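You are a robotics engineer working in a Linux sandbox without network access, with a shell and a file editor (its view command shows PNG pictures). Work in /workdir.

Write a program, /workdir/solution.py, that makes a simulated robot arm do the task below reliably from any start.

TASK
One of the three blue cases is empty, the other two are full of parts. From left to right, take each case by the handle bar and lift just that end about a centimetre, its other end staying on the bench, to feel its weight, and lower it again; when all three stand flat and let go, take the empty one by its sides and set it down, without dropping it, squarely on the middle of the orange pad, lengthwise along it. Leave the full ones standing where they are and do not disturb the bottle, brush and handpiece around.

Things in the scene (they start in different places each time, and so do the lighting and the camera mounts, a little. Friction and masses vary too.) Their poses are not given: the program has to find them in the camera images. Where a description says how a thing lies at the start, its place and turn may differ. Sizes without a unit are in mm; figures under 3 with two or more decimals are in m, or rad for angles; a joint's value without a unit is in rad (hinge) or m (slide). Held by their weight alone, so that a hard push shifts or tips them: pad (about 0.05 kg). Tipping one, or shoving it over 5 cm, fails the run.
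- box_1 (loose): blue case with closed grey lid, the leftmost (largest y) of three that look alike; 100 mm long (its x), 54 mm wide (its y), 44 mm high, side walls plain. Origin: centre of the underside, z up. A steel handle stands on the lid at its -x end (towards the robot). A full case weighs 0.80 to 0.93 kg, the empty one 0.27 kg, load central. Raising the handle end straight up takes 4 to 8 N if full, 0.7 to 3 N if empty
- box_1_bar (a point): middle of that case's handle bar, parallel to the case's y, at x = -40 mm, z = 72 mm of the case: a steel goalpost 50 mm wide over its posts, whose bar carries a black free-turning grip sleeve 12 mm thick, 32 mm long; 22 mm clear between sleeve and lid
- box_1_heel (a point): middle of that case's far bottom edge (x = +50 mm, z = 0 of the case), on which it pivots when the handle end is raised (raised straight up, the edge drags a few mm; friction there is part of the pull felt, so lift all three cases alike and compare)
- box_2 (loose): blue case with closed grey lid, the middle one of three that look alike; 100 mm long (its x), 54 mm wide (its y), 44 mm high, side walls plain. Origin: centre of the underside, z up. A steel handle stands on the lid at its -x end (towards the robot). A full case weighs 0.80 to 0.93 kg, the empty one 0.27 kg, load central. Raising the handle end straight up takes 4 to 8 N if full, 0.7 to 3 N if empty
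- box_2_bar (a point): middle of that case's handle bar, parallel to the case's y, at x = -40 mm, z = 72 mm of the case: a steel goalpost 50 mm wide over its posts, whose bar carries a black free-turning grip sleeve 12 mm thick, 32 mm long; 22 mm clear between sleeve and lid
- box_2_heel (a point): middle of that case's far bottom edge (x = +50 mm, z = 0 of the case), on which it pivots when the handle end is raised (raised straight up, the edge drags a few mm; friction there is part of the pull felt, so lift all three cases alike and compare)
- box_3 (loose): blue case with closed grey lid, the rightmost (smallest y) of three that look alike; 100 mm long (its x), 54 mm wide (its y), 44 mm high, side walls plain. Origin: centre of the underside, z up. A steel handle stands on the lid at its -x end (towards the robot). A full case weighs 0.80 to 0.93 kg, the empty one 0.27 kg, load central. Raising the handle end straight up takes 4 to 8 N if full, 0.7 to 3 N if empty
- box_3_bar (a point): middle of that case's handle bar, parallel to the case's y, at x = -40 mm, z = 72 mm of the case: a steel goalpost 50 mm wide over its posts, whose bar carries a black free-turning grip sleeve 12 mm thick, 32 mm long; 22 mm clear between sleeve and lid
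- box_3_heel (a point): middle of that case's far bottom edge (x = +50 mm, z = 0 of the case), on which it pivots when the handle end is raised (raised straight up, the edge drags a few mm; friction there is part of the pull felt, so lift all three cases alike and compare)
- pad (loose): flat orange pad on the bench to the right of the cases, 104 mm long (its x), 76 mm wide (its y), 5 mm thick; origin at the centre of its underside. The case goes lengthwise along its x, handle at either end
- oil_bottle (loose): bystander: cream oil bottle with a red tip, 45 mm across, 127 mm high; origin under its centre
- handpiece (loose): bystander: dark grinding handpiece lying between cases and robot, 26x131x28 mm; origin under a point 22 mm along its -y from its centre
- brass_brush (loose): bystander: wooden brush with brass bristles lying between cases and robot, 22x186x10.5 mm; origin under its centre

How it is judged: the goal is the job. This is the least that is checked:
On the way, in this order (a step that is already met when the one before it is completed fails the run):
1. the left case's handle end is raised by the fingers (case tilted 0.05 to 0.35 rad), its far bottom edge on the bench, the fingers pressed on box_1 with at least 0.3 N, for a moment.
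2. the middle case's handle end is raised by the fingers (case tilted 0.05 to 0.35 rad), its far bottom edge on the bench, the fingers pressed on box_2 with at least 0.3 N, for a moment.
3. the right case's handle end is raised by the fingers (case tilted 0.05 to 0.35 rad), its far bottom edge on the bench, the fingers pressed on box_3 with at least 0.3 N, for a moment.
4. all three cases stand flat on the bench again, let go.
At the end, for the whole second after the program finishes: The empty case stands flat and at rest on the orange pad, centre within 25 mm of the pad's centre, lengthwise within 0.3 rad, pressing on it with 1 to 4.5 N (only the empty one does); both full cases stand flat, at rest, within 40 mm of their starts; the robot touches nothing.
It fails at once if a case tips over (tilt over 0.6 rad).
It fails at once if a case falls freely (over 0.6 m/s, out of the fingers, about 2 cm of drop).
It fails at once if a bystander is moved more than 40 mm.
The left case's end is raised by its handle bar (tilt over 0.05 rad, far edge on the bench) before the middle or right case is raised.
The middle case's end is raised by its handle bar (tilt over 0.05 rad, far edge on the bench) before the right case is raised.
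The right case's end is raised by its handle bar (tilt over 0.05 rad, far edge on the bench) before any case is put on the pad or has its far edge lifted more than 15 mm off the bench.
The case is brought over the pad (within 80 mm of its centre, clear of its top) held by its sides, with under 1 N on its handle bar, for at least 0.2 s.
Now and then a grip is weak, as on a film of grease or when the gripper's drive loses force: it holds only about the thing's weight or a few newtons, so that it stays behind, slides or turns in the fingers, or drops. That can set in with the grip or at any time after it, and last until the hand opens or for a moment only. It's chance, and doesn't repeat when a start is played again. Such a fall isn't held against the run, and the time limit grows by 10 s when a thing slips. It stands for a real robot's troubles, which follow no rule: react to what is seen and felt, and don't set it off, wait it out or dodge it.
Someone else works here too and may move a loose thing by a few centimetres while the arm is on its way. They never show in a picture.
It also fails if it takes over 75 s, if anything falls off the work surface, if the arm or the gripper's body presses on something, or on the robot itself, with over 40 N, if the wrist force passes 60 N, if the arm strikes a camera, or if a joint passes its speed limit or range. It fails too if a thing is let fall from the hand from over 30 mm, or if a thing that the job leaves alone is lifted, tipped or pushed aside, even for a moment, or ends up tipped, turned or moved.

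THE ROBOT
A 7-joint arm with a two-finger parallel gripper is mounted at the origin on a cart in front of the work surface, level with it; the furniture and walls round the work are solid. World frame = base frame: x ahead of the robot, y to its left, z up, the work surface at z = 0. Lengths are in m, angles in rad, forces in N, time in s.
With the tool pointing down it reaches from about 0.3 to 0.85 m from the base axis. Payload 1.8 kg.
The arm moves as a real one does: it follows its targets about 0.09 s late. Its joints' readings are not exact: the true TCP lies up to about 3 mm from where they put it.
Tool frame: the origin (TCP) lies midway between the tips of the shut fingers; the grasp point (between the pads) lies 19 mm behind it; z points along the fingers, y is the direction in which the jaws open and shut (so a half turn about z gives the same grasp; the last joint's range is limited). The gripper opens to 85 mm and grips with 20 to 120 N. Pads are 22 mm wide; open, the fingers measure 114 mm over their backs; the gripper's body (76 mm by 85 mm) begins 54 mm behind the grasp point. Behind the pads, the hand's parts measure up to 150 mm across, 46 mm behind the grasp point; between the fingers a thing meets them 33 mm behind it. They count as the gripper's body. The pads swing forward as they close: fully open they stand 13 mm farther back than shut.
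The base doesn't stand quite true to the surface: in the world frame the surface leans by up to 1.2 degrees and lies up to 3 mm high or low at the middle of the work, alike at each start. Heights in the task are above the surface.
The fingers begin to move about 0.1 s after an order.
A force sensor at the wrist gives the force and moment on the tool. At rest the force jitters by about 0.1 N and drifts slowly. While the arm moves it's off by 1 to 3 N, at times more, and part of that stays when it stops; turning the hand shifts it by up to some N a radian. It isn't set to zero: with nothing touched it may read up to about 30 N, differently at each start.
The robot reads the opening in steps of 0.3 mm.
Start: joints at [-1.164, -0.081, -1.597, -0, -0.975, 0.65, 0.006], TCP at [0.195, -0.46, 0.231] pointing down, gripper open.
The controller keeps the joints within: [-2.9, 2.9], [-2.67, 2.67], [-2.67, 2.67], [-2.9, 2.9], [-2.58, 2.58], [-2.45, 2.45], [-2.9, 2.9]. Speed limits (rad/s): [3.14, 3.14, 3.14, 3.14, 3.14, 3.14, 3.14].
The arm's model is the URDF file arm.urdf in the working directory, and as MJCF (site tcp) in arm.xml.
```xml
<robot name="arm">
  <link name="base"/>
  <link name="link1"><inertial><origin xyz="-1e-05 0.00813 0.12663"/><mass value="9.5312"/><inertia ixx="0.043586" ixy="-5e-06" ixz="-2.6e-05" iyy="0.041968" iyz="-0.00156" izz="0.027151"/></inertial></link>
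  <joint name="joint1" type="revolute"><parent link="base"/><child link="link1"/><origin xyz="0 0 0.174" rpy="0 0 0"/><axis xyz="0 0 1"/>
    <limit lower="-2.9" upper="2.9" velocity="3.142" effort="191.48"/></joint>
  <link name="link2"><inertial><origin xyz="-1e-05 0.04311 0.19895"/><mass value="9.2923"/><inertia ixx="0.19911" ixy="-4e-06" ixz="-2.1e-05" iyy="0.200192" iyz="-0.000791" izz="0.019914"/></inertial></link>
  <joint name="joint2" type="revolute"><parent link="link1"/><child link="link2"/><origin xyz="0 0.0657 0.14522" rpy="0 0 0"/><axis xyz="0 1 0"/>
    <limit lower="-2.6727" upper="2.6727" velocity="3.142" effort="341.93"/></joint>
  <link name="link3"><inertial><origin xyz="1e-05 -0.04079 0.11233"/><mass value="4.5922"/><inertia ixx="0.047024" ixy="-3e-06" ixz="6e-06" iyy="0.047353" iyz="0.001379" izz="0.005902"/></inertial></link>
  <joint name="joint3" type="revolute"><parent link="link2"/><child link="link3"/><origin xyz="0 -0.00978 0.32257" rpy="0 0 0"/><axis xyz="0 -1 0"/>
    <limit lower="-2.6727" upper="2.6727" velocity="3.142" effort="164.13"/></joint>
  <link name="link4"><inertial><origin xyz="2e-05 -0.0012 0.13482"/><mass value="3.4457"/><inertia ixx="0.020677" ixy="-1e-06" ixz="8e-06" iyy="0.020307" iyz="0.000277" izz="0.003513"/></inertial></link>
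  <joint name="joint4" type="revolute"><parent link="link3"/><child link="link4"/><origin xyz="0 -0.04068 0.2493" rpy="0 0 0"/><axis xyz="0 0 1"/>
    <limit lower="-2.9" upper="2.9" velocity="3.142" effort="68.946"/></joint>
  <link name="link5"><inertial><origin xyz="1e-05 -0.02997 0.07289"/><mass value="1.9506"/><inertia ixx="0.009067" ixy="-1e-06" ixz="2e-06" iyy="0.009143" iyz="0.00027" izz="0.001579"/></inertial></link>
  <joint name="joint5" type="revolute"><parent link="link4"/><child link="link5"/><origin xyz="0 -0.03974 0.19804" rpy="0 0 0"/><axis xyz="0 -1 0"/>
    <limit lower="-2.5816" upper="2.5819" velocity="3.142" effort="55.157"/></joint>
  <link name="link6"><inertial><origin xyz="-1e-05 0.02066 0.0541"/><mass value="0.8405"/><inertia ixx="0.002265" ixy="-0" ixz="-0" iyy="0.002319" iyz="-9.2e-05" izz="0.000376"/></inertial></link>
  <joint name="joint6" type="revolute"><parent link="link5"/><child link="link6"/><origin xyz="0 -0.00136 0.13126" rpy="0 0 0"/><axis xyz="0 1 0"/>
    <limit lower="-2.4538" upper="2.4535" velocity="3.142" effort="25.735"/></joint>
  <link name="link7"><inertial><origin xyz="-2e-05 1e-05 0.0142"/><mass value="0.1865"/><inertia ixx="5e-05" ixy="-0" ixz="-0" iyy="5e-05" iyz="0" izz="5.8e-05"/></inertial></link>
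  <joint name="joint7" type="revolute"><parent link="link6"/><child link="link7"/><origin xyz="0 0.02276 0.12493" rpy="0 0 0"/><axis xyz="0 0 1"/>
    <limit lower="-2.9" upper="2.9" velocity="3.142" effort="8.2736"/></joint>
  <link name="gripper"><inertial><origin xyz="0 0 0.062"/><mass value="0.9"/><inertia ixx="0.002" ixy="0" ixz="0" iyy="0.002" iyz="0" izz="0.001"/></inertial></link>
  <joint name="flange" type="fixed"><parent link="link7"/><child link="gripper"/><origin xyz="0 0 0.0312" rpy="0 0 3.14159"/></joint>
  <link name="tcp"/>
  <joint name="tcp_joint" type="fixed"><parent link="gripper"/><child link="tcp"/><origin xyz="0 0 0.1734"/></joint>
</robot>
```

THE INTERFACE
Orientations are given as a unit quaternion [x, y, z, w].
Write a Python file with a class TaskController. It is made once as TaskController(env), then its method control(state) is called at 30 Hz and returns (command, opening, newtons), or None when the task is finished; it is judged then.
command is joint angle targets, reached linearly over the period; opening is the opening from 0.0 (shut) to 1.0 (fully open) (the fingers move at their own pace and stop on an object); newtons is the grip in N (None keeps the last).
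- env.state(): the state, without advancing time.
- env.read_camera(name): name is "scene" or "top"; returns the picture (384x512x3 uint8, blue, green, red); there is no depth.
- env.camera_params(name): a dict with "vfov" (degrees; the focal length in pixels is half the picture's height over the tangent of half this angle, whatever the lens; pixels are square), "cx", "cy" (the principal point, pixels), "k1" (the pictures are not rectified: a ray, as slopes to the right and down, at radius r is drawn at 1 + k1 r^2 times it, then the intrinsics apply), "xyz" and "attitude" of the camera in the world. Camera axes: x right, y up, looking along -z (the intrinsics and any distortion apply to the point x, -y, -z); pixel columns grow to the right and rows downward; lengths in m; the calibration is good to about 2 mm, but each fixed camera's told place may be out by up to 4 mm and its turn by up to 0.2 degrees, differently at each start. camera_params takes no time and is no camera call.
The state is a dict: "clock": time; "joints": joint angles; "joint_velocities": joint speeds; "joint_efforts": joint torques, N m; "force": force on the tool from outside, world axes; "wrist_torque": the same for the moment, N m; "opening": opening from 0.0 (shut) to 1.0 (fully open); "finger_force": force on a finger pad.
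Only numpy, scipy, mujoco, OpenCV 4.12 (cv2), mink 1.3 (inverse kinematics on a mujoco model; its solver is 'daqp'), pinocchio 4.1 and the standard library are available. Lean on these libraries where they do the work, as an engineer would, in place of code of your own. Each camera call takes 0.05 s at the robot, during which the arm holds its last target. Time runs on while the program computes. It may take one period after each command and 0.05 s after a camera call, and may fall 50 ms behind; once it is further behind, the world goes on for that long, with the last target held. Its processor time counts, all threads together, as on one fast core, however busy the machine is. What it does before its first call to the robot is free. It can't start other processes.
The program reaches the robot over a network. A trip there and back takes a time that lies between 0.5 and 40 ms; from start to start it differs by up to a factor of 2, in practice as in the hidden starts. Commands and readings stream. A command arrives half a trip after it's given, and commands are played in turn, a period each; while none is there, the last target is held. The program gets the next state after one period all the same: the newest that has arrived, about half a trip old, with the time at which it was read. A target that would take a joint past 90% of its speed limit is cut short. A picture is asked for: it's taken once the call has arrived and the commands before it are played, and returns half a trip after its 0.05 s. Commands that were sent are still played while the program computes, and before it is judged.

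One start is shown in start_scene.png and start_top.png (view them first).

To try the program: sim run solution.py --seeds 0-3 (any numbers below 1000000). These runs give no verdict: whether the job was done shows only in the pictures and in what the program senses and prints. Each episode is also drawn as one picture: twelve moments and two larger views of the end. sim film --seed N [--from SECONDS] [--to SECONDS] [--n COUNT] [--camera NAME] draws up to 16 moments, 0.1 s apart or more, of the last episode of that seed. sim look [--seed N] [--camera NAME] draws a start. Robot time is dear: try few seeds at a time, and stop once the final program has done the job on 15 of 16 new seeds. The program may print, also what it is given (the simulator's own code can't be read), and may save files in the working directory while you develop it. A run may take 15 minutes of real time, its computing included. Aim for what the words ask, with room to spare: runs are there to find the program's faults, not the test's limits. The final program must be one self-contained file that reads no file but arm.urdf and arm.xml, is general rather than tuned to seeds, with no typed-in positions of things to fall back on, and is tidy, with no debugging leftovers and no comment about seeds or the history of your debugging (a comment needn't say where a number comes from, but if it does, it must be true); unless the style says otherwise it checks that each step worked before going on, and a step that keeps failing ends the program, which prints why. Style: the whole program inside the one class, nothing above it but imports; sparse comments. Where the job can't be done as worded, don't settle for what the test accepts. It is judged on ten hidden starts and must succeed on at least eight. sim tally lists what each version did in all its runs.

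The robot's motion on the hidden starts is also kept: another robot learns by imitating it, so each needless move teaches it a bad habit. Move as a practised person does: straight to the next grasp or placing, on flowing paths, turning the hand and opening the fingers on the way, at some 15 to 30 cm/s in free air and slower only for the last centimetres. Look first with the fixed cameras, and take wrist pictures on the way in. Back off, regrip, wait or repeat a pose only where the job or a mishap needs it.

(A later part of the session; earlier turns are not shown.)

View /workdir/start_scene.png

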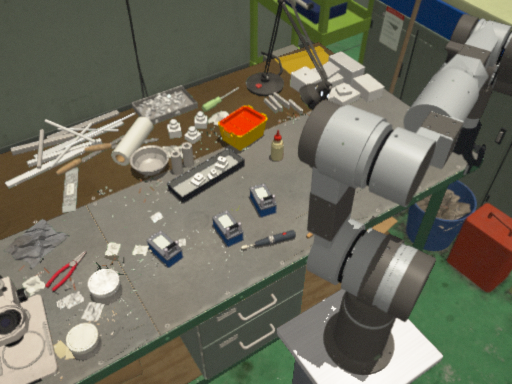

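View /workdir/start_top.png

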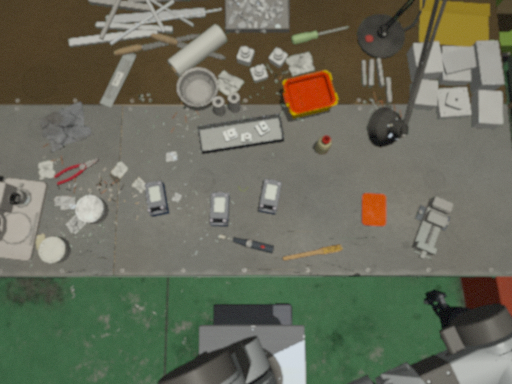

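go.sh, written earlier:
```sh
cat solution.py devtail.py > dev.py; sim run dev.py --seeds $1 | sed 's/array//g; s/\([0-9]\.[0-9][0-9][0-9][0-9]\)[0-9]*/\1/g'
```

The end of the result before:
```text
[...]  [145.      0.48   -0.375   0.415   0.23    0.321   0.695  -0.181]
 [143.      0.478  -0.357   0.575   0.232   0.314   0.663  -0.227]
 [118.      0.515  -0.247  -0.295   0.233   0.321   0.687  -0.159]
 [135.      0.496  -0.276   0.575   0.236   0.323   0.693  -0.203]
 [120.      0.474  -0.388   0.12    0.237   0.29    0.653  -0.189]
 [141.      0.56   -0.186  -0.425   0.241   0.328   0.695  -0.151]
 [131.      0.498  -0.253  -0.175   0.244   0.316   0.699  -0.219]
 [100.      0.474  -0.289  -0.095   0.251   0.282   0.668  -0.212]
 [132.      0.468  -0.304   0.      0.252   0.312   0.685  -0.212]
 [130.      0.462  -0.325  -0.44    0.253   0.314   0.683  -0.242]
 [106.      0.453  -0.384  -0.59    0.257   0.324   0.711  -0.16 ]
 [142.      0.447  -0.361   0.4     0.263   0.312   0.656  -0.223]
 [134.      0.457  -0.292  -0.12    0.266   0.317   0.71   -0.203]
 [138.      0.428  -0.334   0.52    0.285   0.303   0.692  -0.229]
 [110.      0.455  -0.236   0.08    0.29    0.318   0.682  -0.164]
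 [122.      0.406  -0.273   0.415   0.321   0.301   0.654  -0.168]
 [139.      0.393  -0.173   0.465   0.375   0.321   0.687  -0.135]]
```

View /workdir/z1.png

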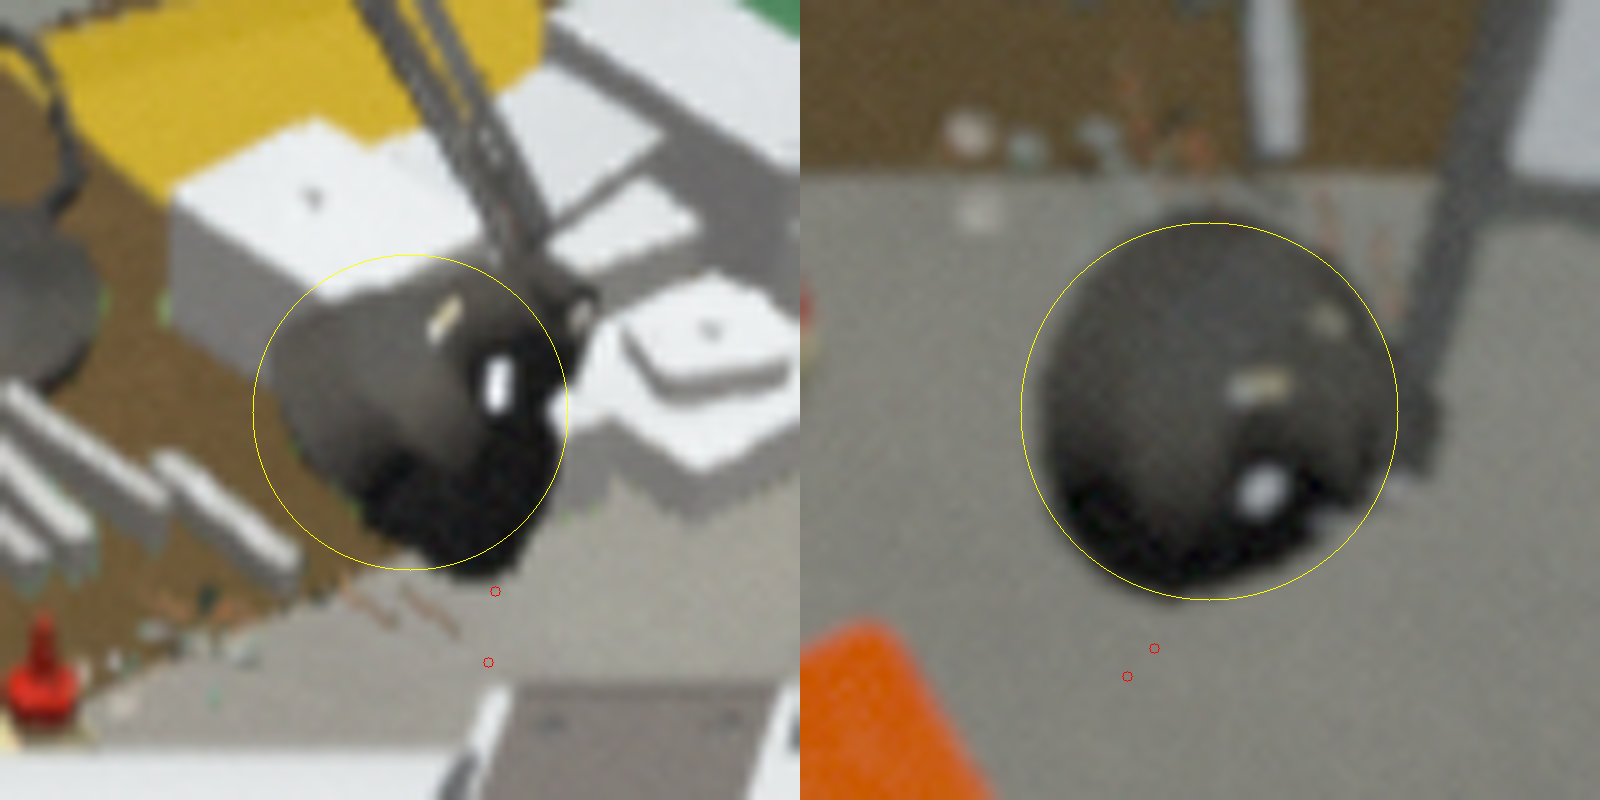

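```bash
cd /workdir; cat > ed.py <<'E'
class Ed:
    def __init__(s): s.s=open('solution.py').read()
    def rep(s,a,b):
        assert s.s.count(a)==1,(s.s.count(a),a); s.s=s.s.replace(a,b)
    def between(s,a,b,new):
        i=s.s.index(a);j=s.s.index(b,i);s.s=s.s[:i]+new+s.s[j:]
    def save(s): open('solution.py','w').write(s.s)
E
python - <<'E'
from ed import Ed
e=Ed()
e.rep('0.085, 0.045, 0.078, 30.0','0.085, 0.045, 0.074, 30.0')
e.between('    def carry(','    def above_pad','''    def carry(self, i):
        """Brings the held case to just above the pad; False if it is lost on the way.
        It comes in from the robot's side, because from straight above the arm hides the pad."""
        self.hold = self.cases[i][:4] - self.goal
        self.hold[3] = np.pi / 2 * round(self.hold[3] / (np.pi / 2))
        near = self.above_pad() - [0.07 if self.pad_is_overhung() else 0.055, 0, 0, 0]
        others = np.delete(self.cases, i, axis=0)
        crossing = any(np.linalg.norm(self.nearest_on_way(end, other) - other) < min(0.16, np.linalg.norm(self.goal[:2] - other))
                       for other in others[:, :2] for end in (near[:2], self.pad[:2]))
        near[2] = (0.105 if crossing else 0.055) - self.hold[2]
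        if not (yield from self.wait_holding(i, self.travel(near, near[2]) - 0.13)):
            return False
        name = max(self.cameras, key=lambda name: self.pad_pixels(self.outlook(name, [self.cases[i]]))[1].sum())
        if self.pad_in_doubt or self.pad_has_moved(self.look(name, [self.cases[i]])):
            print("The pad has been moved.")
            aside = np.array([near[0], near[1] - 0.09, 0.105 - self.hold[2], near[3]])
            if not (yield from self.wait_holding(i, self.travel(aside, aside[2]))):
                return False
            self.find_pad(self.look("top", [self.cases[i]]))
        target = self.above_pad()
        if self.pad_is_overhung() and not self.crowded(self.cases[i], others):
            duration = self.stroke([0, 0, target[2] - self.goal[2], 0], speed=0.2, ramp=0.32)
            duration = self.stroke(target - self.goal, ramp=0.32, delay=duration - 0.38)
            return (yield from self.wait_holding(i, duration - 0.15))
        return (yield from self.wait_holding(i, self.travel(target, self.goal[2]) - 0.2))

    @staticmethod
    def crowded(case, others):
        """Whether the case, with the fingers at its sides, would come too near another."""
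        def footprint(pose, width):
            return (pose[0] * 1e3, pose[1] * 1e3), (112, width), np.degrees(pose[3])

        return any(cv2.rotatedRectangleIntersection(footprint(case, 96), footprint(other, 66))[0] for other in others)

    def back_out(self, i):
        """Draws the open fingers off along the case, only high enough to pass its handle."""
        axis = np.array([np.cos(self.cases[i][3]), np.sin(self.cases[i][3]), 0, 0])
        self.stroke([0, 0, 0.026, 0], ramp=0.25)
        yield from self.wait(self.stroke(-0.05 * np.sign(axis[0]) * axis, ramp=0.32, delay=0.27) - 0.27)

''')
e.rep('''            if not set_down:
                print("The case is not in the hand.")
''','''            if set_down and self.pad_is_overhung():
                yield from self.back_out(i)
            if not set_down:
                print("The case is not in the hand.")
''')
e.between('    def watch_bench','    def spot','''    def watch_bench(self, next_case=3):
        """Keeps up with things that someone may have moved."""
        top = self.look("top")
        self.find_bottle(top)
        if self.pad_in_doubt or self.pad_has_moved(top):
            pose, contrast, share = self.locate(top, self.pad_faces, self.pad, 0.07, 0.6)
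            self.note('PAD MOVED', pose - self.pad, contrast, share)
            self.pad_in_doubt = share < 0.6 or contrast < 0.15
            if not self.pad_in_doubt:
                self.pad = pose
        if next_case < 3:
            self.spot(top, next_case)

''')
e.rep('''near its place.")
        self.pad = pose
''','''near its place.")
        self.pad, self.pad_in_doubt = pose, False

    def pad_is_overhung(self):
        """Whether the first picture showed something dark, like the lamp, where the hand's knuckles would be."""
        top = self.first_view
        grey = cv2.cvtColor(top["image"], cv2.COLOR_BGR2GRAY)
        ring = self.pad[:3] + [0, 0, 0.18] + 0.09 * self.CIRCLE
        region = cv2.fillConvexPoly(np.zeros_like(grey), self.project(top, ring).astype(np.int32), 1) > 0
        return np.count_nonzero(grey[region] < 0.3 * np.median(grey[region])) > 25
''')
e.rep('''        self.find_bottle(top)
        self.note('survey',''','''        self.find_bottle(top)
        self.first_view = top
        self.note('survey', self.pad_is_overhung(),''')
e.rep('        self.bottle = None\n','        self.bottle, self.pad_in_doubt = None, False\n')
e.rep('''        angles = np.linspace(0, 2 * np.pi, 16, endpoint=False)
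        circle = np.column_stack([np.cos(angles), np.sin(angles), 0 * angles])
''','')
e.rep('(circle[:, [0, 2, 1]] if a[2] == b[2] else circle)','(self.CIRCLE[:, [0, 2, 1]] if a[2] == b[2] else self.CIRCLE)')
e.rep("    # The arm's silhouette","    CIRCLE = np.array([[np.cos(a), np.sin(a), 0] for a in np.arange(16) * np.pi / 8])\n    # The arm's silhouette")
e.rep('cv2.erode(area, margin) & view["clear"] > 0','cv2.erode(area & view["clear"], margin) > 0')
e.rep('return beyond + (narrow & ~orange).sum() > 8 + 0.03 * narrow.sum()','return beyond + (narrow & ~orange).sum() > 6 + 0.03 * narrow.sum()')
e.save()
s=open('stats.py').read()
s=s[:s.index('# lamp sil')].replace("out.append(np.r_[100+k,","""t.first_view=v;grey=cv2.cvtColor(w,cv2.COLOR_BGR2GRAY);ring=t.pad[:3]+[0,0,.18]+.09*t.CIRCLE;reg=cv2.fillConvexPoly(np.zeros_like(grey),t.project(v,ring).astype(np.int32),1)>0
    out.append(np.r_[100+k,[np.count_nonzero(grey[reg]<a*np.median(grey[reg])) for a in(.3,.4)],""").replace('out[:,4])])','out[:,6])][:,:7])')
open('stats.py','w').write(s)
E
python stats.py | head -48 | cut -c1-62 | paste - -
```

```text
[[111.     19.    100.      0.637  -0.299   0.505   0.105]	 [126.    113.    139.      0.613  -0.331  -0.015   0.107]
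 [103.    120.    148.      0.599  -0.376  -0.105   0.111]	 [147.     44.     52.      0.618  -0.304   0.055   0.115]
 [116.      4.     82.      0.605  -0.323  -0.6     0.117]	 [112.      0.      0.      0.576  -0.343  -0.56    0.137]
 [124.      0.      3.      0.58   -0.327  -0.44    0.138]	 [140.      0.      0.      0.58   -0.427  -0.185   0.141]
 [119.      0.      0.      0.577  -0.313   0.265   0.146]	 [109.      0.      0.      0.561  -0.378  -0.265   0.149]
 [144.      0.      0.      0.575  -0.302   0.      0.153]	 [101.      0.      0.      0.598  -0.256   0.385   0.163]
 [128.      0.      0.      0.549  -0.346  -0.535   0.164]	 [115.      0.      0.      0.607  -0.241  -0.6     0.169]
 [121.      0.      0.      0.552  -0.292   0.2     0.177]	 [146.      0.      0.      0.518  -0.368  -0.44    0.192]
 [137.      0.      0.      0.519  -0.406   0.345   0.194]	 [117.      0.      0.      0.54   -0.275  -0.065   0.197]
 [107.      0.      0.      0.543  -0.269   0.48    0.197]	 [127.      0.      0.      0.511  -0.351   0.24    0.2  ]
 [136.      0.      1.      0.578  -0.223   0.32    0.2  ]	 [129.      0.      0.      0.516  -0.427   0.345   0.201]
 [108.      0.      0.      0.503  -0.37    0.31    0.207]	 [105.      0.      0.      0.497  -0.37   -0.345   0.213]
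 [104.      0.      0.      0.493  -0.356   0.      0.218]	 [125.      0.      0.      0.525  -0.254   0.345   0.22 ]
 [113.      0.      0.      0.5    -0.444   0.175   0.222]	 [133.      0.      0.      0.485  -0.369   0.295   0.225]
 [123.      0.      0.      0.488  -0.416  -0.585   0.226]	 [102.      0.      0.      0.488  -0.416   0.065   0.226]
 [114.      0.      0.      0.488  -0.424  -0.265   0.228]	 [145.      0.      0.      0.48   -0.375   0.415   0.23 ]
 [143.      0.      0.      0.478  -0.357   0.575   0.232]	 [118.      0.      0.      0.515  -0.247  -0.295   0.233]
 [135.      0.      0.      0.496  -0.276   0.575   0.236]	 [120.      0.      0.      0.474  -0.388   0.12    0.237]
 [141.      0.      0.      0.56   -0.186  -0.425   0.241]	 [131.      0.      0.      0.498  -0.253  -0.175   0.244]
 [100.      0.      0.      0.474  -0.289  -0.095   0.251]	 [132.      0.      0.      0.468  -0.304   0.      0.252]
 [130.      0.      0.      0.462  -0.325  -0.44    0.253]	 [106.      0.      0.      0.453  -0.384  -0.59    0.257]
 [142.      0.      0.      0.447  -0.361   0.4     0.263]	 [134.      0.      0.      0.457  -0.292  -0.12    0.266]
 [138.      0.      0.      0.428  -0.334   0.52    0.285]	 [110.      0.      0.      0.455  -0.236   0.08    0.29 ]
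 [122.      0.      0.      0.406  -0.273   0.415   0.321]	 [139.      0.      0.      0.393  -0.173   0.465   0.375]]
```

```bash
cd /workdir; sed -i 's/grey\[region\] < 0.3 \*/grey[region] < 0.42 */' solution.py; (bash go.sh 111; bash go.sh 103; bash go.sh 106-107; bash go.sh 115 ) | grep -v "grip\|lowered True\|offset\|pad check top 0 0\|printed"
```

```text
seed 111: ran (27.21 s, 0.12 s of it while the program computed)
  peaks (forces smoothed over 0.04 s; joint_speed as a share of its limit): {'wrist_N': 11.92, 'joint_speed': 0.31}
    0.12 survey True [[0.543, 0.244, 0.0, -0.28, 0.0], [0.503, -0.022, 0.0, 0.028, 0.0], [0.64, -0.079, 0.0, 0.04, 0.0]] [ 0.6332 -0.3084  0.      0.495   0.    ] [ 0.6735 -0.1724] [ 0.0035 -0.0015  0.      0.      0.    ] {'scene': 0.2105, 'top': 0.1224}
    3.50 spot scene 0 [-0.0005  0.0015  0.015 ] 1.05 0.55
    4.19 spot top 1 [ 0.0015 -0.0005  0.07  ] 0.75 1.0
    5.84 heft 0 [ 0.4101 -0.0512 -1.5411] tilt 0.2 29.2566
    8.33 spot scene 1 [-0.001   0.0005 -0.04  ] 0.99 0.9
    9.03 spot top 2 [-0.0005  0.001   0.    ] 1.12 1.0
    10.68 heft 1 [ 0.5015  0.3963 -5.5243] tilt 0.1200 29.1725
    12.85 spot scene 2 [ 0.001 -0.001  0.   ] 1.01 0.9
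    15.22 heft 2 [ 0.0068 -0.5547 -4.6758] tilt 0.1500 29.2197
    Pulls [0.8 3.4 3.2] N: case 1 is the empty one.
    17.88 spot scene 0 [ 0.002  -0.0005  0.    ] 0.99 1.0
    22.08 pad check scene 0 0 of 0
    23.85 down -0.0022 8.3946
    25.91 spot top 0 [ 0.     -0.0075  0.015 ] 0.98 1.0
    25.91 on pad [ 0.0019 -0.0083  0.005   0.0151  0.    ]
    The empty case stands on the pad.
    /workdir/data/r010.pkl
seed 111 drawn, picture: /workdir/pics/film_24_111.png
1 run
seed 103: ran (28.07 s, 0.12 s of it while the program computed)
  peaks (forces smoothed over 0.04 s; joint_speed as a share of its limit): {'wrist_N': 8.72, 'joint_speed': 0.26}; upsets: ['pad was moved 18 mm at 12.7 s']
    0.12 survey True [[0.569, 0.259, 0.0, 0.128, 0.0], [0.572, 0.164, 0.0, 0.048, 0.0], [0.598, -0.161, 0.0, 0.368, 0.0]] [ 0.5974 -0.3739  0.     -0.12    0.    ] [ 0.7044 -0.2161] [ 0.002  -0.0145  0.     -0.      0.    ] {'scene': 0.2251, 'top': 0.0741}
    3.52 spot scene 0 [0.0005 0.0005 0.    ] 1.1 0.77
    4.22 spot top 1 [0.0015 0.     0.015 ] 1.44 1.0
    5.88 heft 0 [ 0.1753  0.3095 -1.7402] tilt 0.13 29.2333
    7.81 spot scene 1 [-0.0005  0.     -0.015 ] 1.11 0.73
    8.51 spot top 2 [-0.001   0.0005  0.015 ] 1.06 1.0
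    10.18 heft 1 [ 0.3726 -0.1273 -5.1544] tilt 0.14 29.1485
    12.91 spot scene 2 [ 0.0025 -0.0005 -0.015 ] 0.95 0.81
    13.60 pad check top 81 0 of 167
    13.60 PAD MOVED [ 0.    -0.018  0.    -0.015  0.   ] 0.3068 0.6037
    15.25 heft 2 [-0.0049 -0.3025 -4.9237] tilt 0.1500 29.2014
    Pulls [1.  3.3 3.5] N: case 1 is the empty one.
    18.48 spot scene 0 [ 0.001  -0.0005  0.    ] 1.04 0.93
    24.71 down -0.0008 15.7830
    26.77 spot top 0 [-0.002  -0.0005  0.    ] 1.09 1.0
    26.77 on pad [-0.001  -0.0011  0.005   0.      0.    ]
    The empty case stands on the pad.
    /workdir/data/r011.pkl
seed 103 drawn, picture: /workdir/pics/film_25_103.png
1 run
seed 106: ran (25.37 s, 0.12 s of it while the program computed)
  peaks (forces smoothed over 0.04 s; joint_speed as a share of its limit): {'wrist_N': 6.91, 'joint_speed': 0.52}
    0.12 survey False [[0.597, 0.254, 0.0, -0.15, 0.0], [0.573, 0.082, 0.0, -0.342, 0.0], [0.498, -0.091, 0.0, -0.425, 0.0]] [ 0.4499 -0.3773  0.     -0.6     0.    ] [ 0.7019 -0.1623] [0.009  0.0015 0.     0.     0.    ] {'scene': 0.1904, 'top': 0.1030}
    3.61 spot scene 0 [0.0005 0.0015 0.04  ] 0.97 0.67
    4.31 spot top 1 [ 0.     0.    -0.015] 1.18 1.0
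    5.97 heft 0 [-1.2042  0.4838 -4.2089] tilt 0.2 29.2885
    8.10 spot scene 1 [0.0005 0.0005 0.04  ] 0.99 0.57
    8.80 spot top 2 [0.0005 0.     0.    ] 1.24 1.0
    10.46 heft 1 [ 0.8902 -0.4056 -5.4013] tilt 0.2 29.1344
    12.75 spot scene 2 [-0.     -0.0005  0.    ] 1.22 0.65
    15.12 heft 2 [ 0.8466 -0.1392 -1.7142] tilt 0.17 29.2277
    Pulls [3.8 3.  0.6] N: case 3 is the empty one.
    17.64 spot scene 2 [ 0.0015 -0.0015  0.    ] 1.21 0.98
    22.54 down -0.0017 5.7116
    24.07 spot top 2 [-0.001  -0.0025  0.    ] 0.92 1.0
    24.07 on pad [-0.0006 -0.0028  0.005   0.0003  0.    ]
    The empty case stands on the pad.
    /workdir/data/r013.pkl
seed 107: ran (26.56 s, 0.16 s of it while the program computed)
  peaks (forces smoothed over 0.04 s; joint_speed as a share of its limit): {'wrist_N': 6.94, 'joint_speed': 0.38}
    0.12 survey False [[0.454, 0.182, 0.0, 0.207, 0.0], [0.63, -0.061, 0.0, 0.455, 0.0], [0.463, -0.124, 0.0, -0.415, 0.0]] [ 0.545  -0.2653  0.      0.465   0.    ] [ 0.6419 -0.2276] [ 0.0045 -0.001   0.      0.      0.    ] {'scene': 0.1959, 'top': 0.0674}
    3.10 spot scene 0 [-0.001  0.001 -0.015] 1.03 0.86
    3.80 spot top 1 [0. 0. 0.] 1.08 1.0
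    5.46 heft 0 [ 0.0631  0.216  -1.8655] tilt 0.1200 29.2200
    8.19 spot scene 1 [ 0.0005 -0.0005  0.    ] 1.08 0.98
    8.89 hidden top 2
    10.56 heft 1 [-0.0678 -1.0255 -4.8152] tilt 0.13 29.2445
    12.82 spot scene 2 [0.    0.    0.015] 1.04 0.73
    15.18 heft 2 [ 0.5532  0.2035 -5.476 ] tilt 0.17 29.1569
    Pulls [1.2 3.7 3.5] N: case 1 is the empty one.
    18.18 spot scene 0 [-0.0005 -0.002  -0.015 ] 1.07 0.85
    21.98 pad check scene 0 0 of 0
    23.68 down -0.0003 5.9026
    25.21 spot top 0 [ 0.0015 -0.0055  0.025 ] 0.93 0.89
    25.21 on pad [ 0.0021 -0.0059  0.005   0.025   0.    ]
    The empty case stands on the pad.
    /workdir/data/r012.pkl
seed 106 drawn, picture: /workdir/pics/film_27_106.png
seed 107 drawn, picture: /workdir/pics/film_27_107.png
2 run
seed 115: ran (27.62 s, 0.12 s of it while the program computed)
  peaks (forces smoothed over 0.04 s; joint_speed as a share of its limit): {'wrist_N': 5.93, 'joint_speed': 0.41}
    0.12 survey False [[0.541, 0.362, 0.0, 0.762, 0.0], [0.549, 0.021, 0.0, -0.308, 0.0], [0.493, -0.068, 0.0, -0.392, 0.0]] [ 0.6046 -0.2478  0.     -0.585   0.    ] [ 0.7112 -0.1765] [ 0.007  -0.0045  0.      0.      0.    ] {'scene': 0.1291, 'top': 0.0531}
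    3.77 spot scene 0 [0.    0.001 0.   ] 1.65 0.92
    4.47 spot top 1 [-0.0005  0.      0.    ] 1.44 1.0
    6.13 heft 0 [-0.513  -0.0913 -1.5706] tilt 0.1200 29.2452
    8.73 spot scene 1 [0.0015 0.0005 0.015 ] 0.97 0.69
    9.43 spot top 2 [-0.0015 -0.0005 -0.015 ] 2.24 0.44
    11.09 heft 1 [ 0.2931 -0.1912 -5.3539] tilt 0.17 29.1572
    13.12 spot scene 2 [ 0.001   0.0005 -0.015 ] 0.95 0.67
    15.47 heft 2 [ 0.6044  0.0364 -5.6331] tilt 0.17 29.1509
    Pulls [1.4 3.4 3.5] N: case 1 is the empty one.
    18.81 spot scene 0 [-0.0015  0.0015  0.    ] 1.7 0.84
    23.23 pad check scene 0 0 of 1
    24.80 down 0.0014 5.4213
    26.32 spot top 0 [ 0.002 -0.005  0.015] 1.82 0.99
    26.32 on pad [ 0.0015 -0.0048  0.005   0.015   0.    ]
    The empty case stands on the pad.
    /workdir/data/r014.pkl
seed 115 drawn, picture: /workdir/pics/film_28_115.png
1 run
```

```bash
cd /workdir; cat > an.py <<'E'
from off import *
t=make();t.note=lambda*a:0
tiles=[]
for f in sorted(glob.glob('data/r0*.pkl'))[6:]:
    L,P=pickle.load(open(f,'rb'));p=P[-1];v=dict(p['view']);t.state=p['state'];t.bias=p['bias'];t.cameras={x['view']['name']:{k:x['view'][k] for k in('name','axes','eye','centre','focal','k1')} for x in P[:2]}
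    v['clear']=t.outlook('top',[])['clear'];c=p['cases'][np.argmin(p['cases'][:,1])].copy()
    a=t.locate(v,t.case_faces,c,.02,.12)[0];b=t.locate(v,lambda e:[t.case_faces(e)[k] for k in(0,5)],c,.02,.12)[0]
    print(f,(a-p['pad'])[:2]*1e3,(b-p['pad'])[:2]*1e3,[ (x*1e3)[:2] for x in t.bias.values()])
    o=t.project(v,p['pad'][:3]).astype(int)-28;im=cv2.resize(v['image'][o[1]:o[1]+56,o[0]:o[0]+56],None,fx=7,fy=7,interpolation=cv2.INTER_CUBIC)
    for pose,F,col in((p['pad'],t.pad_faces(0),(0,255,255)),(b,t.case_faces(v['eye']-b[:3]),(0,255,0))):
        for _,Q_ in F:cv2.polylines(im,[((t.project(v,t.place(pose-t.bias['top'],np.array(Q_)))-o+.5)*7).astype(np.int32)],True,col)
    tiles.append(im)
cv2.imwrite('z1.png',np.vstack([np.hstack(tiles[:4]),np.hstack(tiles[4:8])]))
print('tilt: flat picture, raised picture, by wall height')
base=T.case_faces
for h in (.033,.035,.037):
  def cf(s,eye,h=h):
    return [(k,[[x,y,h if (k==0 and z>0) else z] for x,y,z in F]) for k,F in base(s,eye)]
  T.case_faces=cf;R=[]
  for f in sorted(glob.glob('data/r0*.pkl'))[6:]:
    L,P=pickle.load(open(f,'rb'))
    for i in range(3):
        a,b=P[4+4*i],P[5+4*i];t.bias=a['bias'];t.bias={k:P[2]['bias'][k]*0 for k in t.bias};c=t.locate(P[0]['view'],t.case_faces,a['cases'][i],.012,.12)[0]
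        al=np.array([np.cos(c[3]),np.sin(c[3]),0,0,0]);fl=t.best_of(a['view'],c+np.arange(-.012,.0121,.001)[:,None]*al)
        if fl is None:continue
        t.look=lambda n:a['view'];t0=t.measure_tilt(fl,fl);t.look=lambda n:b['view'];t1=t.measure_tilt(fl,fl+[0,0,0,0,.135]);R.append((c[3],(fl-c)@al*1e3,t0,t1 or 9))
  R=np.array(R);R=R[np.argsort(R[:,0])];print(h);print(R.T.round(2))
E
python an.py
```

View /workdir/z1.png

```text
data/r006.pkl [ 0.17  -0.339] [ 0.17  -0.339] [array([-3.251,  1.172]), array([ 0.249, -1.328])]
data/r007.pkl [ 1.961 -3.644] [ 1.461 -2.144] [array([1.925, 0.275]), array([-1.575, -0.225])]
data/r008.pkl [-0.167 -6.004] [-0.167 -6.004] [array([-13.585,   1.826]), array([-0.585, -1.674])]
data/r009.pkl [ 2.584 -2.001] [-2.916  5.499] [array([-1.514, -1.135]), array([-5.014, -0.135])]
data/r010.pkl [ 1.881 -8.295] [ 0.881 -6.295] [array([-3.97 ,  1.184]), array([-0.47 , -0.316])]
data/r011.pkl [-1.021 -1.147] [-1.021 -1.147] [array([-3.837,  7.492]), array([-1.837, -7.008])]
data/r012.pkl [ 2.144 -5.854] [ 2.144 -5.854] [array([-5.806,  0.123]), array([-1.306, -0.877])]
data/r013.pkl [-0.609 -2.773] [-1.109 -2.273] [array([-6.352, -0.659]), array([2.648, 0.841])]
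data/r014.pkl [ 1.492 -4.806] [ 0.992 -4.306] [array([-6.337,  2.683]), array([ 0.663, -1.817])]
tilt: flat picture, raised picture, by wall height
0.033
[[-0.42 -0.42 -0.38 -0.38 -0.33 -0.28 -0.28 -0.25 -0.16 -0.14 -0.1  -0.04  0.02  0.02  0.05  0.06  0.13  0.13  0.21  0.3   0.3   0.35  0.36  0.41  0.46  0.58  0.78]
 [-1.    1.    1.    2.    0.    1.    3.    1.    2.    2.    0.   -2.    2.    1.    2.    0.    4.    2.    2.    2.    4.    0.    0.    0.    1.    3.    1.  ]
 [ 0.   -0.01 -0.02  0.   -0.01 -0.01 -0.01 -0.01 -0.02 -0.02  0.   -0.02 -0.01 -0.02 -0.01 -0.01 -0.01  0.    0.   -0.01 -0.01  0.    0.   -0.01  0.   -0.01 -0.01]
 [ 0.17  0.18  0.16  0.12  0.2   0.17  0.2   0.1   0.16  0.2   0.15  0.16  0.15  0.16  0.13  0.12  0.15  0.15  0.12  0.13  0.15  0.13  0.13  0.13  0.13  0.11  0.12]]
0.035
[[-0.42 -0.42 -0.39 -0.38 -0.33 -0.28 -0.28 -0.25 -0.16 -0.15 -0.12 -0.04  0.02  0.02  0.04  0.05  0.13  0.13  0.21  0.3   0.3   0.33  0.37  0.41  0.46  0.58  0.76]
 [ 0.    0.    0.    2.    1.    4.    3.    0.    1.    1.    0.   -2.    2.    2.    0.    1.    3.    2.    3.    2.    4.    1.    0.    0.    1.    2.    1.  ]
 [-0.02 -0.01 -0.02  0.01 -0.02 -0.02 -0.02 -0.01 -0.02 -0.01 -0.01 -0.02 -0.01 -0.02 -0.02 -0.01 -0.02 -0.02  0.   -0.02 -0.02  0.   -0.01 -0.02  0.   -0.01 -0.02]
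 [ 0.14  0.17  0.15  0.12  0.15  0.07  0.16  0.09  0.15  0.19  0.16  0.15  0.14  0.14  0.1   0.14  0.14  0.15  0.11  0.11  0.12  0.13  0.12  0.13  0.13  0.11  0.11]]
0.037
[[-0.42 -0.42 -0.39 -0.38 -0.33 -0.3  -0.29 -0.25 -0.17 -0.15 -0.12 -0.04  0.02  0.02  0.04  0.06  0.11  0.13  0.21  0.28  0.3   0.35  0.4   0.41  0.46  0.58  0.76]
 [ 0.   -1.    1.   -1.    1.    2.    5.    0.    1.    1.   -2.    1.    2.    2.    2.   -1.    3.    1.    3.    2.    4.    1.    0.    0.    0.    2.    1.  ]
 [-0.02 -0.02 -0.01 -0.02 -0.02 -0.02 -0.02 -0.02 -0.02 -0.02  0.   -0.02 -0.02 -0.01 -0.02 -0.02 -0.02 -0.02 -0.02 -0.02 -0.02 -0.02 -0.01 -0.02 -0.02 -0.02 -0.01]
 [ 0.12  0.16  0.13  0.14  0.12  0.15  0.03  0.06  0.13  0.18  0.17  0.08  0.12  0.12  0.11  0.09  0.14  0.14  0.08  0.1   0.11  0.11  0.1   0.11  0.12  0.08  0.1 ]]
```

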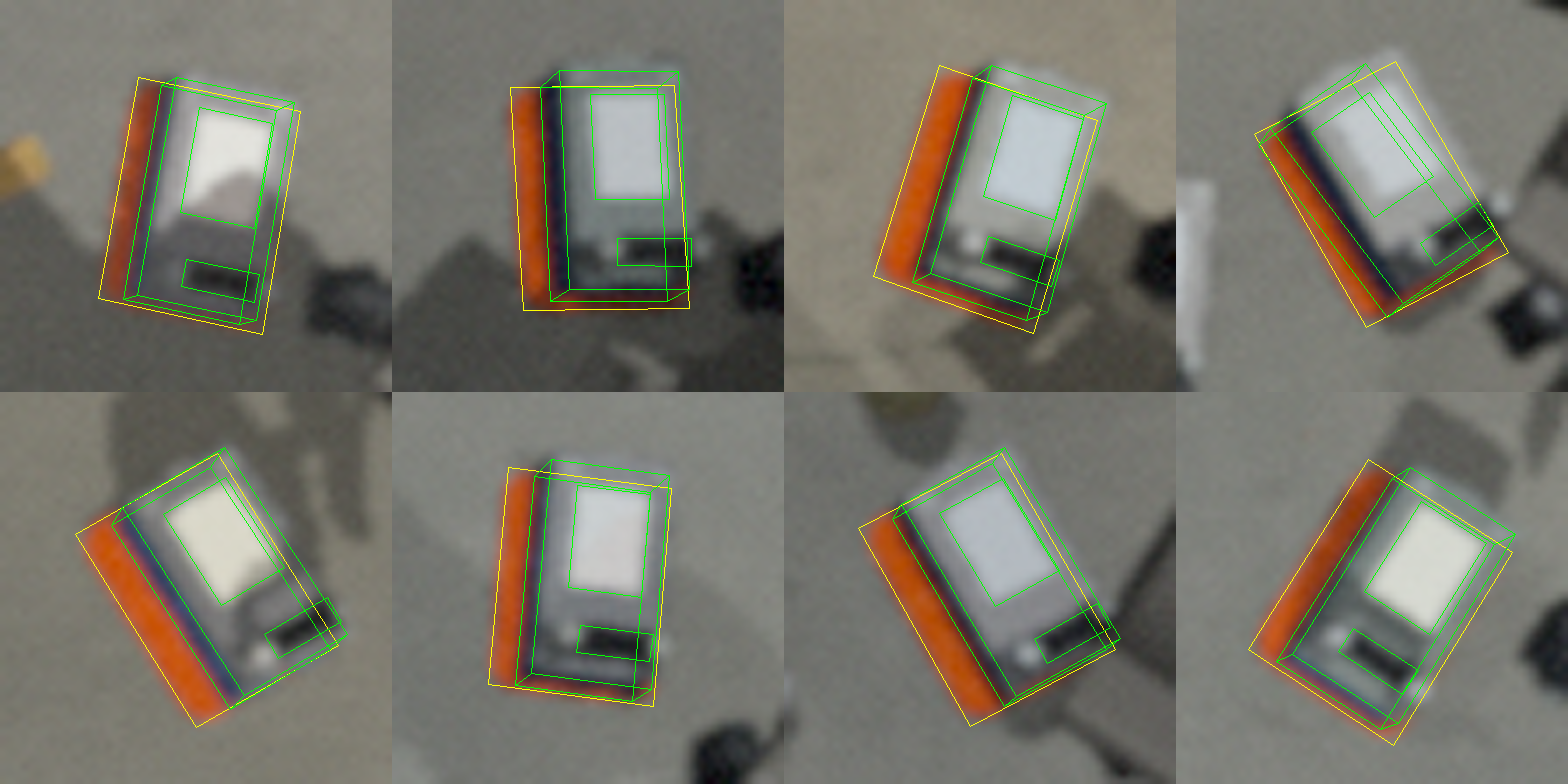

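```bash
cd /workdir; python - <<'E'
from ed import Ed
e=Ed()
e.rep('[*b, 0.033], [*a, 0.033]','[*b, 0.034], [*a, 0.034]')
e.between('    def heft(','    def deliver','''    def heft(self, i):
        """Raises case i by its bar, lowers it, lets go and returns the pull felt."""
        at_bar = False
        for _ in range(self.TRIES):
            if not at_bar and not (yield from self.reach(i, by_bar=True)):
                continue
            self.watch_bench(i + 1)
            zero = yield from self.grip(self.SLEEVE)
            at_bar = self.holding(self.SLEEVE)
            if not at_bar:
                print(f"The fingers missed the bar of case {i + 1}.")
                yield from self.release(self.BAR_OPENING)
                yield from self.search(i)
                continue
            pull = yield from self.raise_and_lower(i, zero)
            if pull is not None:
                return pull
            print(f"The bar of case {i + 1} slipped.")
        raise self.Failure(f"case {i + 1} could not be raised by its handle.")

    def raise_and_lower(self, i, zero):
        """Returns the pull across the lever from heel to bar, which friction at the
        heel does not change, or None if the bar slipped. Ends with the fingers open."""
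        self.learn_offset(i, self.BAR)
        flat, home = self.cases[i].copy(), self.goal.copy()
        raised = flat + [0, 0, 0, 0, self.HEFT_TILT]
        lift = np.append(self.place(raised, self.BAR) - self.place(flat, self.BAR), 0)
        yield from self.wait(self.stroke(lift, ramp=0.3) + 0.2)
        force = np.mean((yield from self.wait(0.3)), axis=0) - zero
        tilt = self.measure_tilt(flat, raised) if self.holding(self.SLEEVE) else 0
        self.note('heft', i, force, 'tilt', tilt, self.state['finger_force'])
        came_up = tilt is None or tilt > 0.07
        self.stroke(-lift * [1, 1, 1.13 if came_up else max(tilt, 0) / self.HEFT_TILT, 0], ramp=0.35)
        loads = []
        while self.strokes:
            yield from self.tick()
            loads.append(self.state["force"][2] - zero[2])
            if loads[-1] > 4:
                self.halt()
        hung = self.goal[2] < home[2] + 0.002 and np.median(loads[len(loads) // 3:]) < 0
        self.note('lowered', hung, np.round(loads, 1))
        yield from self.release(self.BAR_OPENING)
        if not (came_up and hung):
            yield from self.wait(self.stroke(home - self.goal, ramp=0.2) + 0.1)
            return None
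        lever = self.place(raised, self.BAR) - self.place(raised, self.HEEL)
        across = np.cross([-np.sin(flat[3]), np.cos(flat[3]), 0], lever)
        return -force @ across / np.linalg.norm(across)

''')
e.rep('''    def learn_offset(self, i):
        """A gripped bar lies between the jaws, which shows how far the cameras are out."""''','''    def learn_offset(self, i, held):
        """The held point of case i lies midway between the jaws, which shows how far the cameras are out."""''')
e.rep('self.place(pose, self.BAR)[:2]))','self.place(pose, held)[:2]))')
e.rep('''        self.hold = self.cases[i][:4] - self.goal
        self.hold[3] = np.pi / 2 * round(self.hold[3] / (np.pi / 2))
        near = self.above_pad() - [0.07 if self.pad_is_overhung() else 0.055, 0, 0, 0]
''','''        self.learn_offset(i, np.zeros(3))
        self.hold = self.cases[i][:4] - self.goal
        self.hold[3] = np.pi / 2 * round(self.hold[3] / (np.pi / 2))
''')
e.between('        others = np.delete(self.cases, i, axis=0)\n        crossing','        if self.pad_in_doubt or self.pad_has_moved(self.look(name','''        others = np.delete(self.cases, i, axis=0)
        near, name = self.viewpoint(others)
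        if not (yield from self.wait_holding(i, self.travel(near, near[2]) - 0.13)):
            return False
''')
e.rep('''False if it is lost on the way.
        It comes in from the robot's side, because from straight above the arm hides the pad."""''','''False if it is lost on the way."""''')
e.rep('''    @staticmethod
    def crowded''','''    def viewpoint(self, others):
        """The end of the carry nearest the pad at which a camera still sees some of it, and that camera."""
        trial = mink.Configuration(self.model, self.ik.q)
        least = 0.07 if self.pad_is_overhung() else 0
        for back, right in ((0, 0), (0.03, 0), (0.055, 0), (0.055, 0.02), (0.06, 0.04)):
            pose = self.above_pad() - [max(back, least), right, 0, 0]
            crossing = any(self.passes(end, other, 0.16) for other in others[:, :2] for end in (pose[:2], self.pad[:2]))
            pose[2] = (0.105 if crossing else 0.055) - self.hold[2]
            joints, carried = self.solve(trial, pose, 8), [np.append(pose + self.hold, 0)]
            pixels, name = max((self.pad_pixels(self.outlook(name, joints, carried))[1].sum(), name) for name in self.cameras)
            if pixels > 70:
                break
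        self.note('viewpoint', back, right, least, pixels, name, pose[2], self.hand_pose(joints) - pose)
        return pose, name

    @staticmethod
    def crowded''')
e.between('        if self.bottle is not None:\n            nearest','        end = self.stroke(over','''        if self.bottle is not None and self.passes(target[:2], self.bottle, 0.11):
            share = self.share_of_way(target[:2], self.bottle)
            via = share * (over - self.goal)
            away = self.goal[:2] + via[:2] - self.bottle
            via[:2] += away * (0.12 / np.linalg.norm(away) - 1)
            start = self.stroke(via, delay=start) - 0.4
''')
e.between('    def nearest_on_way','    def step_back','''    def share_of_way(self, end, point):
        way = end - self.goal[:2]
        return (point - self.goal[:2]) @ way / (way @ way + 1e-9)

    def passes(self, end, point, margin):
        """Whether the straight way to the end draws nearer to the point, and within the margin."""
        share = self.share_of_way(end, point)
        nearest = self.goal[:2] + min(share, 1) * (end - self.goal[:2])
        return share > 0 and np.linalg.norm(nearest - point) < margin

''')
e.rep('''self.passes(target[:2], self.bottle, 0.11):
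            share = self.share_of_way(target[:2], self.bottle)
''','''self.passes(target[:2], self.bottle, 0.11) and 0.1 < share < 0.9:
''')
e.rep('''        if self.bottle is not None and self.passes(target[:2], self.bottle, 0.11) and 0.1 < share < 0.9:
''','''        share = 0 if self.bottle is None else self.share_of_way(target[:2], self.bottle)
        if 0.05 < share < 0.95 and self.passes(target[:2], self.bottle, 0.11):
''')
e.between('        attitude = mink.SO3','    @staticmethod\n    def ramped','''        yield self.solve(self.ik, self.pose, 2), self.jaws / self.JAW_SPAN, self.GRIP

    def solve(self, configuration, pose, iterations):
        attitude = mink.SO3.from_rpy_radians(np.pi, 0, pose[3] + np.pi / 2)
        self.tool_task.set_target(mink.SE3.from_rotation_and_translation(attitude, pose[:3]))
        for _ in range(iterations):
            velocity = mink.solve_ik(configuration, [self.tool_task, self.posture_task], self.DT, "daqp")
            configuration.integrate_inplace(velocity, self.DT)
        return configuration.q

''')
e.rep('self.outlook(name, ignored_cases), image','self.outlook(name, self.state["joints"], ignored_cases), image')
e.rep('def outlook(self, name, ignored_cases)','def outlook(self, name, joints, ignored_cases)')
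e.rep('''np.uint8))
        self.hand_pose(self.state["joints"])''','''np.uint8))
        self.hand_pose(joints)''')
e.save()
E
cat > inject.py <<'E'

_B2=TaskController
class TaskController(_B2):
    done=set(); loose=None
    def once(s,k):
        if k in s.done or k not in MISHAPS: return False
        s.done.add(k); s.note('INJECT',k); return True
    def learn_offset(s,i,held):
        super().learn_offset(i,held)
        if held[0]<0 and s.once('bar%d'%i): s.loose=(s.time,s.time+.9,.0128)
        if held[0]==0 and s.once('side'): s.loose=(s.time,s.time+.55,.0555)
        elif held[0]==0 and s.once('slide'): s.loose=(s.time,s.time+.27,.0555)
    def reach(s,i,by_bar):
        if by_bar and s.once('moved%d'%i): s.cases[i]+=[.025,-.025,0,.2,0]
        return (yield from super().reach(i,by_bar))
    def pad_has_moved(s,v):
        if s.holding(s.WIDTH) and s.once('pad'):
            s.pad+=[.01,.021,0,0,0]; return False
        return super().pad_has_moved(v)
    def tick(s):
        for q,o,g in super().tick():
            if s.loose and s.loose[0]<s.time<s.loose[1] and o==0: o=s.loose[2]/.085
            yield q,o,g
E
inj(){ (cat solution.py devtail.py; echo "MISHAPS='$2'.split()"; cat inject.py) > inj.py; sim run inj.py --seeds $1 | sed 's/array//g; s/\([0-9]\.[0-9][0-9][0-9][0-9]\)[0-9]*/\1/g' | grep -v "grip\|lowered True\|pad check top 0 0\|printed"; }; declare -f inj > inj.sh; inj 106 "bar0 bar1 bar2 moved1 side pad"
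```

```text
seed 106: ran (47.88 s, 0.18 s of it while the program computed)
  peaks (forces smoothed over 0.04 s; joint_speed as a share of its limit): {'wrist_N': 9.66, 'joint_speed': 0.52}
    0.12 survey False [[0.597, 0.254, 0.0, -0.15, 0.0], [0.573, 0.082, 0.0, -0.342, 0.0], [0.498, -0.091, 0.0, -0.425, 0.0]] [ 0.4499 -0.3773  0.     -0.6     0.    ] [ 0.7019 -0.1623] [0.009  0.0015 0.     0.     0.    ] {'scene': 0.1891, 'top': 0.1023}
    3.58 spot scene 0 [0.     0.0015 0.04  ] 0.95 0.68
    4.28 spot top 1 [0.0005 0.     0.    ] 1.18 1.0
    4.78 offset [-0.0007  0.0001  0.      0.      0.    ]
    4.78 INJECT bar0
    5.94 heft 0 [-1.2835  1.1704  0.3381] tilt 0.0399 29.5925
    6.41 lowered False [-0.5 -1.1 -0.7 -0.9 -1.1 -1.  -1.1 -1.2 -1.2  1.5  3.   3.4  3.8  4.7]
    The bar of case 1 slipped.
    7.17 spot top 1 [ 0.     0.    -0.015] 1.18 1.0
    7.67 offset [-0.003   0.0004  0.      0.      0.    ]
    8.84 heft 0 [ 0.1243  0.4457 -5.32  ] tilt 0.05 29.1680
    9.57 lowered False [-5.5 -5.7 -5.7 -5.7 -5.9 -5.8 -5.7 -5.8 -5.8 -5.9 -5.4 -5.4 -5.5 -6.1 -6.5 -5.8 -6.  -6.1 -5.8 -6.3 -5.6 -5.7]
    The bar of case 1 slipped.
    10.33 spot top 1 [0.    0.    0.015] 1.19 1.0
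    10.82 offset [ 0.0019 -0.0003 -0.     -0.     -0.    ]
    11.99 heft 0 [-0.0159  0.8862 -5.2155] tilt 0.2 29.1720
    12.82 INJECT moved1
    14.19 spot scene 1 [-0.0255  0.0255 -0.185 ] 1.03 1.0
    15.22 spot top 2 [0.0005 0.     0.    ] 1.24 1.0
    15.72 offset [-0.  0.  0.  0.  0.]
    15.72 INJECT bar1
    16.88 heft 1 [-0.5765  0.5396  0.7456] tilt 0.0300 29.9538
    17.35 lowered False [0.8 1.3 1.  0.8 0.8 0.7 0.7 0.7 0.4 1.  0.9 2.1 3.1 4.2]
    The bar of case 2 slipped.
    18.12 spot top 2 [0.    0.    0.015] 1.25 1.0
    18.62 offset [-0.0013  0.0005  0.      0.      0.    ]
    19.77 heft 1 [ 0.5445  0.2165 -5.7963] tilt 0.08 29.1520
    21.93 spot scene 2 [ 0.     -0.0005 -0.015 ] 1.18 0.69
    23.13 offset [ 0.0013 -0.0006 -0.     -0.     -0.    ]
    23.13 INJECT bar2
    24.30 heft 2 [ 0.1402 -0.0066  0.9439] tilt 0.0 29.9933
    25.00 lowered False [ 0.7  0.6  0.7  0.6  0.5  0.5  0.3  0.8  0.1 -1.4 -1.2 -1.7 -1.6 -1.5 -1.9 -1.7 -1.8 -2.4 -1.5 -1.6 -1.7]
    The bar of case 3 slipped.
    26.26 offset [ 0.0004 -0.0002 -0.     -0.     -0.    ]
    27.43 heft 2 [ 0.5801  0.3539 -1.4777] tilt 0.1500 29.1729
    Pulls [3.7 3.7 0.7] N: case 3 is the empty one.
    29.82 spot scene 2 [ 0.002  -0.0015 -0.015 ] 1.24 0.98
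    31.27 offset [ 0.0009  0.0019 -0.     -0.     -0.    ]
    31.27 INJECT side
    31.27 viewpoint 0.055 0.02 0 85 top 0.0710 [-0.  0.  0.  0.]
    The case is not in the hand.
    32.34 spot scene 2 [0.0085 0.031  0.03  ] 1.18 1.0
    33.38 spot scene 2 [-0.0005  0.0005  0.    ] 1.21 0.96
    34.83 offset [ 0.  0. -0. -0. -0.]
    34.83 viewpoint 0.055 0.02 0 101 top 0.0710 [-0.  0.  0.  0.]
    36.63 INJECT pad
    38.40 down -0.0017 9.4388
    39.92 spot top 2 [ 0.    -0.001 -0.015] 1.17 1.0
    39.92 pad check top 146 0 of 0
    39.92 find pad [-0.01   -0.0205  0.     -0.05    0.    ] 0.3022 0.2103
    39.92 on pad [0.0105 0.0195 0.005  0.0351 0.    ]
    40.68 hidden scene 2
    42.11 viewpoint 0.055 0.02 0 96 top 0.0710 [-0.  0.  0.  0.]
    44.94 down -0.0027 5.5006
    46.50 spot top 2 [ 0.     -0.0005 -0.015 ] 0.97 1.0
    46.50 on pad [ 0.0007 -0.0009  0.005  -0.0145  0.    ]
    The empty case stands on the pad.
    /workdir/data/r015.pkl
seed 106 drawn, picture: /workdir/pics/film_29_106.png
1 run
```

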